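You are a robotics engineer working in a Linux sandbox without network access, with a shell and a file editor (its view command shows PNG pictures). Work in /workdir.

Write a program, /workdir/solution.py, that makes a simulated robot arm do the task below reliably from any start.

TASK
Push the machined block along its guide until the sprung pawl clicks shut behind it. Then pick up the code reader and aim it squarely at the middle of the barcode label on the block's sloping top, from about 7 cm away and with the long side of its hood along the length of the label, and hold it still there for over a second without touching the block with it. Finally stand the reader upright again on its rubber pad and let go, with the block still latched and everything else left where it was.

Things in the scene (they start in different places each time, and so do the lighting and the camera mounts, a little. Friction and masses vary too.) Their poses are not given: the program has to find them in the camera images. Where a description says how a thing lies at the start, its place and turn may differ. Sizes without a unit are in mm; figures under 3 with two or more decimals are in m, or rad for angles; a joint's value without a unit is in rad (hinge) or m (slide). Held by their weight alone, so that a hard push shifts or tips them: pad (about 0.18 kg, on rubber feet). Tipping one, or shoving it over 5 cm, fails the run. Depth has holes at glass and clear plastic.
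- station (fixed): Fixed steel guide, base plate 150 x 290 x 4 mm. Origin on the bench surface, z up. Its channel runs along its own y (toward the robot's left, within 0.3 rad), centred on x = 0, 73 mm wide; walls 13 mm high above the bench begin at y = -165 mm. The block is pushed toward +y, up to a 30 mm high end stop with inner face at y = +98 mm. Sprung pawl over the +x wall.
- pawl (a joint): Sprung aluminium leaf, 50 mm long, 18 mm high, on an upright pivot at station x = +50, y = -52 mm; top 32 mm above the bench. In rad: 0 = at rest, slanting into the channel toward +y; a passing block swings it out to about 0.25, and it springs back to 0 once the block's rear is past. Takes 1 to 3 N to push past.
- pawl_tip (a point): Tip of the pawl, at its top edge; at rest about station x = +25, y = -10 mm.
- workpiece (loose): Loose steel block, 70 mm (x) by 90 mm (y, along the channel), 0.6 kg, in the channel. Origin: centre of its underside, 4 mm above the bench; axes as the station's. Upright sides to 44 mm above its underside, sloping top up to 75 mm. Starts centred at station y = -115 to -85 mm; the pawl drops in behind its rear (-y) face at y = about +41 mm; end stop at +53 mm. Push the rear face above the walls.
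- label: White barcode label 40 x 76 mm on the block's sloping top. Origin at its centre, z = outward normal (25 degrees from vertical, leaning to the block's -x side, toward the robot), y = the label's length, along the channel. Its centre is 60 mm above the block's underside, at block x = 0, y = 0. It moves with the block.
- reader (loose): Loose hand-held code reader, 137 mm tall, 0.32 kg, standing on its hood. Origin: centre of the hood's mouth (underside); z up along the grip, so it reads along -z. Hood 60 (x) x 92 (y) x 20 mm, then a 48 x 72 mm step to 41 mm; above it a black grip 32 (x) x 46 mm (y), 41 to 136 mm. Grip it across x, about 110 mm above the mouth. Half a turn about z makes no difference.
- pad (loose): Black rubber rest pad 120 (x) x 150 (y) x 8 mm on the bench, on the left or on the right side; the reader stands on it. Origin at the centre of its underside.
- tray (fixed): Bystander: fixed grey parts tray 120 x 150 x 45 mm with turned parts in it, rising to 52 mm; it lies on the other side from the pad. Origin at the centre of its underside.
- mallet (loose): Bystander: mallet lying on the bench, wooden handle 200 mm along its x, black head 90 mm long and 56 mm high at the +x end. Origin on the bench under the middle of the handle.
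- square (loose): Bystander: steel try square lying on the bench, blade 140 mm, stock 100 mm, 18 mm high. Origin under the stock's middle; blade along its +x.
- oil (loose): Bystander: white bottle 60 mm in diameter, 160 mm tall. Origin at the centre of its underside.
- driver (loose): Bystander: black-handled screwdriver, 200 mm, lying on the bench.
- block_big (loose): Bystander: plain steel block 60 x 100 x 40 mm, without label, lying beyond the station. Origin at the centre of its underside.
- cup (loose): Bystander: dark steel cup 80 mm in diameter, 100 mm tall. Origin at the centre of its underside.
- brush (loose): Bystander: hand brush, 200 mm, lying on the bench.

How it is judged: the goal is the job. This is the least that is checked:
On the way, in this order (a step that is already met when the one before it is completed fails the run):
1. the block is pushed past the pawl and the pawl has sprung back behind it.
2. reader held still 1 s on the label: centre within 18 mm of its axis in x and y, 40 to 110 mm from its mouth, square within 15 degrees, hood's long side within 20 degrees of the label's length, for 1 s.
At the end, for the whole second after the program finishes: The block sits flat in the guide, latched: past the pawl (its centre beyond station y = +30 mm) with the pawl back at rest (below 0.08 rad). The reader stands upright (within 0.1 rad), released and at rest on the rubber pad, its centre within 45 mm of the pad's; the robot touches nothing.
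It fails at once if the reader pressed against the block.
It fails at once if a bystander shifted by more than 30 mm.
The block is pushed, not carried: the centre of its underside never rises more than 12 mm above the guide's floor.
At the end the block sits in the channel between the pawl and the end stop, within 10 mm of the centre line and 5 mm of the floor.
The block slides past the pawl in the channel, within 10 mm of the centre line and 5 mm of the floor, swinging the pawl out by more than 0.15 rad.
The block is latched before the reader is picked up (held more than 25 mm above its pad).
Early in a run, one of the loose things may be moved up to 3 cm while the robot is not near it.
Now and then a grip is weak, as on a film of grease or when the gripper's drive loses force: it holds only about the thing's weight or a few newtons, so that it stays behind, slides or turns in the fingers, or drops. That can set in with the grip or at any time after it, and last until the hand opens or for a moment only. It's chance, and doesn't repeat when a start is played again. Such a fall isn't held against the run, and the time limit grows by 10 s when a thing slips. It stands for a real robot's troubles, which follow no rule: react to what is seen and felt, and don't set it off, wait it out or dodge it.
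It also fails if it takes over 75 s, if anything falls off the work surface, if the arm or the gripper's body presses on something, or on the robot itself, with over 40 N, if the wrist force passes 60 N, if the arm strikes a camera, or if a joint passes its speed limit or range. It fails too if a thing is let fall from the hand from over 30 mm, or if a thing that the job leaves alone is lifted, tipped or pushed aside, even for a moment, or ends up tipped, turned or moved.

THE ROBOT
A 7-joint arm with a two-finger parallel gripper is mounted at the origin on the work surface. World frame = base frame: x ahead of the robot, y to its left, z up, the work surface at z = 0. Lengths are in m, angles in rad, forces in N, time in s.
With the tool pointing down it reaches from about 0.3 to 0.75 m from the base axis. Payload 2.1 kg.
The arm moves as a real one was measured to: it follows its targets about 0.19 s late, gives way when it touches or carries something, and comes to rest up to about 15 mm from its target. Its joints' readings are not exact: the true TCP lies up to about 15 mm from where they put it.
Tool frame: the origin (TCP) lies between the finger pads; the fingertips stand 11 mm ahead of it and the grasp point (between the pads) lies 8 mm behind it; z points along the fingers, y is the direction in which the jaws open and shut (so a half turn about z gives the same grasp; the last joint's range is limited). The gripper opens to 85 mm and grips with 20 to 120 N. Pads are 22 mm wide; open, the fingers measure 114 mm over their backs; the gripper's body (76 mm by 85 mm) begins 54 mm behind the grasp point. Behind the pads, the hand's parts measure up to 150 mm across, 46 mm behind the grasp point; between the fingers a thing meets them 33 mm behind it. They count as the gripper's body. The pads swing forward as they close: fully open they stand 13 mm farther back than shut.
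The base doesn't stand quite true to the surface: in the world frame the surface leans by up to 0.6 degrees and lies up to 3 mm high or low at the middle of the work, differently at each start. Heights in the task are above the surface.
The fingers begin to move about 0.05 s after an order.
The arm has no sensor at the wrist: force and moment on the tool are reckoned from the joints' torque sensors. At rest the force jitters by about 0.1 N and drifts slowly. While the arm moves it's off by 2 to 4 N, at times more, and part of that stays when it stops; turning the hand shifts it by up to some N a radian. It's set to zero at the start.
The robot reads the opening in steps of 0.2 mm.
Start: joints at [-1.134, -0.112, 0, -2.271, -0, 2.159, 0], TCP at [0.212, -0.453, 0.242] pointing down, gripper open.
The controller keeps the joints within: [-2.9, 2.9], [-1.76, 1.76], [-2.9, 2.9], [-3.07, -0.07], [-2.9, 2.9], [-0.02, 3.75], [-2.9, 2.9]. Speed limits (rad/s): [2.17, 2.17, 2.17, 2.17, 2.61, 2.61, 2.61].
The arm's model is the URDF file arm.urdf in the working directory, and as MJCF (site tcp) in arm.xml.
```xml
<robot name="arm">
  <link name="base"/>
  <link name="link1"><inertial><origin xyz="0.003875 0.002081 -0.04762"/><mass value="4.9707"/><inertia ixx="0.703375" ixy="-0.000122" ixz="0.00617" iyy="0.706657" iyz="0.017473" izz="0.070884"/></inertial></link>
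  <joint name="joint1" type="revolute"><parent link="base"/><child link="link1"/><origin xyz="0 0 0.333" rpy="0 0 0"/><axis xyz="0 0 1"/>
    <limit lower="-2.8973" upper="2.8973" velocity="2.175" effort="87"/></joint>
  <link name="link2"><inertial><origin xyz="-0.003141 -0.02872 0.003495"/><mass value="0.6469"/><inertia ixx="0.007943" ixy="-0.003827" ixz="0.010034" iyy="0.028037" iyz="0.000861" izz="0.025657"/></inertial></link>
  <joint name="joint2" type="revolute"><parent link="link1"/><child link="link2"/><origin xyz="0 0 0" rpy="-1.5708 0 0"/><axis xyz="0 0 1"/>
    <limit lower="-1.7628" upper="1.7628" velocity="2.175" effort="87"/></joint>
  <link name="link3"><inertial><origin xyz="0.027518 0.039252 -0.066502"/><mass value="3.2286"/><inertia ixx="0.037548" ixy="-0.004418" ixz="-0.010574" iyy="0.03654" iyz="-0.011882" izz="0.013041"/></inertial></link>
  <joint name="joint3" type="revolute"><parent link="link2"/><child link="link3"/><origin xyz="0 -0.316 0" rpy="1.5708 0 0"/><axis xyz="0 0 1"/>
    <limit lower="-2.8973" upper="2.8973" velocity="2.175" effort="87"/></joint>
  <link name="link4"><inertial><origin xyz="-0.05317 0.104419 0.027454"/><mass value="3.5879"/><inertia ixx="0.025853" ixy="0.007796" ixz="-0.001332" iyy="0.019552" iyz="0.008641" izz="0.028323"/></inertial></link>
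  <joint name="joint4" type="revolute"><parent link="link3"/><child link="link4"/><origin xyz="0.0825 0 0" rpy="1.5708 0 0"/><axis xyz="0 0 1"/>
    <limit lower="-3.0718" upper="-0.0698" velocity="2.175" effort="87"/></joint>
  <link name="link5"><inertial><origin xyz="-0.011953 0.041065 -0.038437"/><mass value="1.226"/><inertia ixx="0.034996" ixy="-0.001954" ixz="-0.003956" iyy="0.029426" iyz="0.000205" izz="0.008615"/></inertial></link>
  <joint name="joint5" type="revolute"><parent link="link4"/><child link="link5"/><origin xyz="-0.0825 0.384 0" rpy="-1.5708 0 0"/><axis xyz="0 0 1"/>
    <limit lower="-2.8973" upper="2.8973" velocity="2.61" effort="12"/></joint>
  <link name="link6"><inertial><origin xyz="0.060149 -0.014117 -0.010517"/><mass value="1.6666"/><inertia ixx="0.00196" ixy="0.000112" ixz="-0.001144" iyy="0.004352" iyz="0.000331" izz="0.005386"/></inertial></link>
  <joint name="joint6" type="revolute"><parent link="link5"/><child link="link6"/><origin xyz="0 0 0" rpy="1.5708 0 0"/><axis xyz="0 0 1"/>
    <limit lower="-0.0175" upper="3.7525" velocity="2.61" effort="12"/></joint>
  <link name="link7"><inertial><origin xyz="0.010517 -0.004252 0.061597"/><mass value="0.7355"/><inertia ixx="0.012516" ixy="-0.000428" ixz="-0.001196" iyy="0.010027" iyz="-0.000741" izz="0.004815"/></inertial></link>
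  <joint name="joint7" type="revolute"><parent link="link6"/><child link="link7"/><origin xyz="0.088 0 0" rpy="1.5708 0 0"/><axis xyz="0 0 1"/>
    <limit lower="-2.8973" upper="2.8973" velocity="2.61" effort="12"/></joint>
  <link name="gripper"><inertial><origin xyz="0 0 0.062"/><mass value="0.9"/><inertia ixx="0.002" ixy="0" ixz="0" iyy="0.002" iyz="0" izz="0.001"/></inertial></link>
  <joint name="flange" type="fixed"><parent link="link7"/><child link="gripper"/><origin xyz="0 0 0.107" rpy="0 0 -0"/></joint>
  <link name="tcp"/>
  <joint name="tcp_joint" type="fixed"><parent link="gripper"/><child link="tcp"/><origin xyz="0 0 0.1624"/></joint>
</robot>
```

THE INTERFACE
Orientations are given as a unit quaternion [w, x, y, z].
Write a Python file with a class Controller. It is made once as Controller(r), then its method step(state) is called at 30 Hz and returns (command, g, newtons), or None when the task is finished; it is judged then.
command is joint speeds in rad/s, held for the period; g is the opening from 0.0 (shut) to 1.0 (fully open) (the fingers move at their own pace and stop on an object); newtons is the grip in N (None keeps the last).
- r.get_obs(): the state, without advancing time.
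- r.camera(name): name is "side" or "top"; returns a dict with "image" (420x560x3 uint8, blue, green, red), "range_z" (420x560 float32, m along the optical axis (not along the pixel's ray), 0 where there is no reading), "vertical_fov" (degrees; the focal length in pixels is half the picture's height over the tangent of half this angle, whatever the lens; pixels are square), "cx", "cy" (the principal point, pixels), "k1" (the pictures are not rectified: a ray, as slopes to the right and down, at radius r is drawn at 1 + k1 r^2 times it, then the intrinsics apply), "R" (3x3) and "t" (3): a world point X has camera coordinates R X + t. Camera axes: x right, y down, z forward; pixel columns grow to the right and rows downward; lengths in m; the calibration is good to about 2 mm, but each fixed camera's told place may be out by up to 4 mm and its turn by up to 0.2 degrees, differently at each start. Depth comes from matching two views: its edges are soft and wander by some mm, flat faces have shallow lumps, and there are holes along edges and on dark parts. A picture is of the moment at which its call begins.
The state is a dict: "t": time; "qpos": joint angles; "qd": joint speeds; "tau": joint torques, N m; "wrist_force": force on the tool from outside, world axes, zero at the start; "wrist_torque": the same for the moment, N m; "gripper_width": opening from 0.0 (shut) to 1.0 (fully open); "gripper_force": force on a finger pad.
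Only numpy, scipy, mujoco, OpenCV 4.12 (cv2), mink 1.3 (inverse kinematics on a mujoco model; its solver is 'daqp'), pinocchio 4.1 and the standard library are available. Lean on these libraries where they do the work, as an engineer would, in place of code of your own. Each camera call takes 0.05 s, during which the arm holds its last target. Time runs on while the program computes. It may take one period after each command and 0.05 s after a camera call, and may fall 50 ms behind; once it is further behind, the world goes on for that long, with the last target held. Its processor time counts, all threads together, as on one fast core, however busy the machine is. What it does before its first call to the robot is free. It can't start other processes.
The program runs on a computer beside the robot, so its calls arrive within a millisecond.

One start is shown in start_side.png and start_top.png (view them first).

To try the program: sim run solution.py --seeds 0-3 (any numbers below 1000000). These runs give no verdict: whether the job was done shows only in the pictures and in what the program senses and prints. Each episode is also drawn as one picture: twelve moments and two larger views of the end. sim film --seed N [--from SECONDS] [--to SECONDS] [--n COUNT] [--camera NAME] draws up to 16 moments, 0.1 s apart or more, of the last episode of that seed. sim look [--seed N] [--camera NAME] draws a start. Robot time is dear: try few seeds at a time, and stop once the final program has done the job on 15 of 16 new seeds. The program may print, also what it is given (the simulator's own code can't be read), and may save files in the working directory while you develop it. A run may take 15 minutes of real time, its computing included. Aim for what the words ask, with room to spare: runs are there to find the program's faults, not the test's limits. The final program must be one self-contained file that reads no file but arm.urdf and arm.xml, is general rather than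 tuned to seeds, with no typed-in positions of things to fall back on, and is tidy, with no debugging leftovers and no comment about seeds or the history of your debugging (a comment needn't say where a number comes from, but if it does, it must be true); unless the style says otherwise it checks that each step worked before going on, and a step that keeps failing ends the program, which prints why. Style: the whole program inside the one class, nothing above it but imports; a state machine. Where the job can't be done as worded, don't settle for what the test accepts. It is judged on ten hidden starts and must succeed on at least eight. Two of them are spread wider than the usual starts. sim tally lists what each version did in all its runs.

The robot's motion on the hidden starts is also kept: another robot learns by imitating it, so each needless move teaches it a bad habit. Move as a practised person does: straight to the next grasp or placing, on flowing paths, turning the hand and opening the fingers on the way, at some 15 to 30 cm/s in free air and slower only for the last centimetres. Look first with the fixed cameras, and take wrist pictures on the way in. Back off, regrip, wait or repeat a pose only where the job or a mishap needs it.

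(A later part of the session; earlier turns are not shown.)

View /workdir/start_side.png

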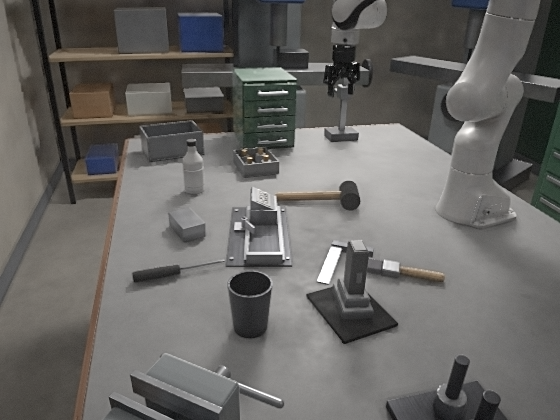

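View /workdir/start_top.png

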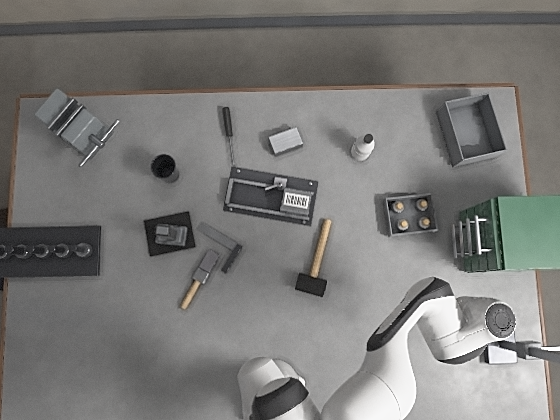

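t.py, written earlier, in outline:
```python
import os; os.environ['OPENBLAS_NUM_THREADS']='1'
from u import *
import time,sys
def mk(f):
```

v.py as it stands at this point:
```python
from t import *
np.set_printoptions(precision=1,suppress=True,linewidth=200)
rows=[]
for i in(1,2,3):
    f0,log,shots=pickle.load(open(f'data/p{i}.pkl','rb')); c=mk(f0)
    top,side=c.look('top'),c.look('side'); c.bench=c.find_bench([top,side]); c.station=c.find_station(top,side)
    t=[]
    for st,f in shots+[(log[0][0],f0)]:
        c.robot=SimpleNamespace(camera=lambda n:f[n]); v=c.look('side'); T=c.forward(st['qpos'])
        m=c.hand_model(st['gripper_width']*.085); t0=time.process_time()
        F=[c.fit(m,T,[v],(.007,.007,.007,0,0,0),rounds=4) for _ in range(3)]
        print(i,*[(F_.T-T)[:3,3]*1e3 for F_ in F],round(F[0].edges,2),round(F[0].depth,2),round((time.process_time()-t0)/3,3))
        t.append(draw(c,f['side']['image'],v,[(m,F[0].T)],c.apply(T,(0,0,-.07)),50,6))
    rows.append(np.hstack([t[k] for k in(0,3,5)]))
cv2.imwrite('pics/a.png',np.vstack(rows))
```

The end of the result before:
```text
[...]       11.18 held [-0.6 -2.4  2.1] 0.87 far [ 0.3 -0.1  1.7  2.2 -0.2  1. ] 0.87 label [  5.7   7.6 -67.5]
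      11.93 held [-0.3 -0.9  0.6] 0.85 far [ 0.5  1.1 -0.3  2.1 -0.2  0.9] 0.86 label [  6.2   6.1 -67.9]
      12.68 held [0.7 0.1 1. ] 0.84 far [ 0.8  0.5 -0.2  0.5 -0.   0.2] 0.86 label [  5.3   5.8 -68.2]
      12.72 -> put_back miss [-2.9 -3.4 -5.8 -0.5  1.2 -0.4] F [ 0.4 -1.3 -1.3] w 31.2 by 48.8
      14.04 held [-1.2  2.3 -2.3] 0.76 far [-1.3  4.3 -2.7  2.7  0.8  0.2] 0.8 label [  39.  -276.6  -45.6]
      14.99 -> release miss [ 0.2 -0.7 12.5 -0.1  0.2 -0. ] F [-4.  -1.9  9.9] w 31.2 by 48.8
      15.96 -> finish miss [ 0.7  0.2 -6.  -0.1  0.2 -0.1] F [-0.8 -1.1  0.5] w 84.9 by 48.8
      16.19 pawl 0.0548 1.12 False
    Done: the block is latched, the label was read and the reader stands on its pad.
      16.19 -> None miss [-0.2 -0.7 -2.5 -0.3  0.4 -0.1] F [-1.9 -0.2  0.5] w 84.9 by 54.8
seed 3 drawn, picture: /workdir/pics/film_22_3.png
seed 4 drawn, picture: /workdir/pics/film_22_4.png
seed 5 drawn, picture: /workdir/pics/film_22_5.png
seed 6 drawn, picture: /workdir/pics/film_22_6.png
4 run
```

```bash
cd /workdir; cat > v.py <<'E'
from t import *
np.set_printoptions(precision=1,suppress=True,linewidth=200,legacy='1.25')
tiles=[]
for i in map(int,sys.argv[1:]):
    log,shots,keep=pickle.load(open(f'data/r{i}.pkl','rb')); c=mk({}); c.__dict__.update(keep); first=True
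    for nm,n,st,cam,tool,held in shots:
        if n!='side' or st['gripper_width']<.1: continue
        c.robot=SimpleNamespace(camera=lambda n:cam,get_obs=lambda:st); v=c.look('side'); T=c.forward(st['qpos'])
        hm_=c.hand_model(c.width); h=c.fit(hm_,tool,[v],(.007,.007,.007,0,0,0)); o=[i,'%.1f'%st['t'],nm,'hand',(h.T-T)[:3,3]*1e3,round(h.edges,2),'kf',(tool-T)[:3,3]*1e3]
        if nm in('lift','carry','read','put_back'):
            r=c.fit(c.reader_model,tool@held,[v],(.005,.005,.005,0,0,0)); o+=['rd/FK',(np.linalg.inv(T)@r.T)[:3,3]*1e3,'rd/hand',(np.linalg.inv(h.T)@r.T)[:3,3]*1e3]
            B=c.block_at(c.block_y); b=c.fit(c.block_model,B,[v],(.004,.004,.004,0,0,0)); o+=['blk',(b.T-B)[:3,3]*1e3]
            if nm=='read' and first: first=False; tiles.append(draw(c,cam['image'],v,[(hm_,h.T),(c.reader_model,r.T),(c.block_model,B)],r.T[:3,3]+[0,0,.06],100,4))
        print(*o)
cv2.imwrite('pics/a.png',np.vstack([np.hstack(tiles[:2]),np.hstack(tiles[2:4])]))
E
python v.py 3 4 5 6
```

View /workdir/pics/a.png

```text
3 0.1 None hand [-2.1 -2.  -1.4] 0.48 kf [0. 0. 0.]
3 7.8 reach_reader hand [-4.3 -1.5 -4.2] 0.52 kf [ 0.9 -2.5 -1.2]
3 9.7 lift hand [-6.3 -4.  -6.2] 0.49 kf [-3.7 -1.9 -2.8] rd/FK [ -5.6  -4.9 105.7] rd/hand [ 0.9 -1.2 99.6] blk [-1.7 -4.3 -1. ]
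3 10.7 carry hand [-4.3 -3.5 -0.6] 0.5 kf [-4.2 -2.5 -3.6] rd/FK [ -3.9  -6.7 101.2] rd/hand [  0.2  -3.  101.8] blk [-1.3 -4.  -0.8]
3 11.4 read hand [-5.2 -5.4  1. ] 0.48 kf [-4.1 -2.6 -2.4] rd/FK [-0.7 -7.7 99.4] rd/hand [  4.4  -3.1 102.5] blk [-1.1 -3.9 -0.6]
3 12.2 read hand [-5.7 -4.8  0.5] 0.49 kf [-4.2 -3.2 -1.6] rd/FK [-1.3 -8.2 99.8] rd/hand [  3.2  -2.9 102.8] blk [-1.7 -4.5 -1.6]
3 12.9 read hand [-6.3 -5.6  0.6] 0.49 kf [-4.4 -3.5 -1.1] rd/FK [-0.9 -7.5 99.4] rd/hand [  4.3  -1.8 102.8] blk [-1.3 -2.9 -0.8]
3 14.4 put_back hand [-5.3 -2.9 -6.3] 0.52 kf [-5.3 -3.6 -2.2] rd/FK [ -5.5  -6.3 104.3] rd/hand [-0.5 -2.2 98.3] blk [-1.5 -4.6 -1.1]
3 16.3 release hand [-6.1 -3.3 -6.4] 0.54 kf [-5.6 -3.7 -3.2]
3 16.6 finish hand [-5.4 -3.  -5.3] 0.54 kf [-5.6 -3.7 -3.2]
4 0.1 None hand [-1.3 -7.6 -8.4] 0.56 kf [0. 0. 0.]
4 8.3 reach_reader hand [ -1.7  -5.7 -13.6] 0.52 kf [-1.2 -6.7 -5.7]
4 10.2 lift hand [ -1.8  -5.8 -14.3] 0.5 kf [-2.3 -5.4 -9.8] rd/FK [ 10.   -0.2 113.1] rd/hand [ 4.4 -2.6 98.8] blk [-0.9 -4.5 -0.8]
4 12.3 carry hand [-6.6 -7.4 -9.6] 0.51 kf [ 0.4 -6.  -9.7] rd/FK [ 18.8  10.6 109.5] rd/hand [ 10.6   2.6 101.8] blk [-1.1 -5.6 -1.2]
4 13.1 read hand [-6.  -6.5 -8.9] 0.51 kf [ -3.7  -7.1 -10.7] rd/FK [ 22.   11.8 107.4] rd/hand [ 14.2   4.4 101. ] blk [-0.8 -4.6 -0.4]
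4 13.8 read hand [-7.1 -6.1 -5.9] 0.51 kf [ -4.9  -6.8 -10.4] rd/FK [ 22.2  11.7 107.7] rd/hand [ 14.5   4.4 104.4] blk [-0.9 -4.5 -0.7]
4 14.6 read hand [-6.3 -6.  -7.8] 0.52 kf [-5.5 -6.5 -9.7] rd/FK [ 21.8  11.7 107.7] rd/hand [ 14.4   4.4 102.4] blk [-0.9 -5.1 -0.6]
4 17.0 put_back hand [-2.3 -7.5 -9.4] 0.5 kf [-2.8 -5.3 -9.4] rd/FK [ 10.2   1.6 108.2] rd/hand [ 3.1 -1.6 98.8] blk [-0.8 -4.4 -0.7]
4 18.9 release hand [ -1.3  -5.4 -10.9] 0.51 kf [-2.7 -5.5 -9.9]
4 19.1 finish hand [ -1.7  -6.  -11.6] 0.5 kf [-2.7 -5.6 -9.9]
5 0.1 None hand [ 1.3 -2.6 -5.8] 0.52 kf [0. 0. 0.]
5 7.9 reach_reader hand [-7.4 -1.  -4.2] 0.52 kf [ 0.8 -2.2 -4.5]
5 9.8 lift hand [-7.5 -2.9 -4.3] 0.53 kf [-6.5 -1.4 -4.1] rd/FK [  2.5   9.8 107.4] rd/hand [ -2.    3.2 103.2] blk [-3.2 -4.3 -1.4]
5 11.5 carry hand [-6.2 -2.4 -1. ] 0.49 kf [-4.3 -1.4 -3.9] rd/FK [  0.3   7.2 103.9] rd/hand [ -2.5   1.1 104.9] blk [-3.5 -4.7 -1.9]
5 12.2 read hand [-5.7 -4.  -4. ] 0.46 kf [-3.8 -1.3 -3.3] rd/FK [ -1.    9.  103.5] rd/hand [ -4.9   2.1 102.2] blk [-1.3 -5.2 -0.8]
5 12.8 read hand [-7.5 -3.2  2. ] 0.45 kf [-4.2 -1.9 -3.4] rd/FK [ -1.4   7.6 102.8] rd/hand [ -4.4   1.6 107.8] blk [-2.4 -3.9 -1.1]
5 13.6 read hand [-7.3 -2.6  2.6] 0.45 kf [-4.8 -2.3 -2.4] rd/FK [ -2.3   6.9 102.9] rd/hand [ -4.8   1.3 108.4] blk [-2.  -3.8 -0.9]
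5 14.3 read hand [-6.8 -2.6  2.1] 0.45 kf [-5.2 -2.5 -1.8] rd/FK [ -1.5   6.  103.5] rd/hand [ -4.    0.7 108.3] blk [-3.1 -4.4 -1.5]
5 16.4 put_back hand [-6.5 -1.2 -2.3] 0.5 kf [-7.4 -2.1 -2. ] rd/FK [  1.5   9.7 105.8] rd/hand [ -1.    3.5 103.8] blk [-3.1 -4.9 -1.1]
5 18.3 release hand [-7.  -0.7 -0.2] 0.54 kf [-7.6 -2.2 -2.3]
5 18.5 finish hand [-7.2 -0.7 -3.6] 0.53 kf [-7.6 -2.1 -2.3]
6 0.1 None hand [-1.9 -2.1 -4.1] 0.56 kf [0. 0. 0.]
6 7.5 reach_reader hand [-7.7 -1.2 -0. ] 0.53 kf [ 0.4 -3.9 -5. ]
6 9.5 lift hand [-5.2 -2.6 -3.6] 0.53 kf [-6.6 -1.6 -2.6] rd/FK [ -2.2   9.4 104.6] rd/hand [ -2.9   3.7 101. ] blk [-1.5 -3.8 -0.6]
6 10.5 carry hand [-6.4 -2.7 -3.3] 0.47 kf [-5.2 -1.7 -3.1] rd/FK [ -0.2  10.  101.9] rd/hand [ -2.3   2.7 100.3] blk [-2.5 -4.3 -2.2]
6 11.2 read hand [-7.9 -3.2 -2.3] 0.51 kf [-5.1 -1.6 -3.2] rd/FK [ 1.9  8.1 99.8] rd/hand [ -2.    0.2 100.8] blk [-1.6 -4.5 -1. ]
6 11.9 read hand [-7.8 -2.9 -3. ] 0.52 kf [-5.6 -2.2 -3.8] rd/FK [ 1.7  8.3 99.9] rd/hand [ -1.7   0.2 100.2] blk [-0.8 -4.  -0.2]
6 12.7 read hand [-7.9 -4.2 -3.9] 0.52 kf [-6.  -2.3 -3.7] rd/FK [ 1.6  8.2 99.6] rd/hand [-3.2 -0.3 99.1] blk [-1.  -3.9  0.1]
6 14.0 put_back hand [-6.4 -1.5 -1.9] 0.52 kf [-6.8 -3.1 -3.6] rd/FK [ -3.    9.3 103.6] rd/hand [ -2.6   2.6 102.1] blk [-1.5 -4.4 -0.3]
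6 16.0 release hand [-6.3 -0.5 -0.1] 0.53 kf [-6.9 -3.  -3.3]
6 16.2 finish hand [-6.7 -1.  -1. ] 0.54 kf [-6.9 -2.9 -3.3]
```

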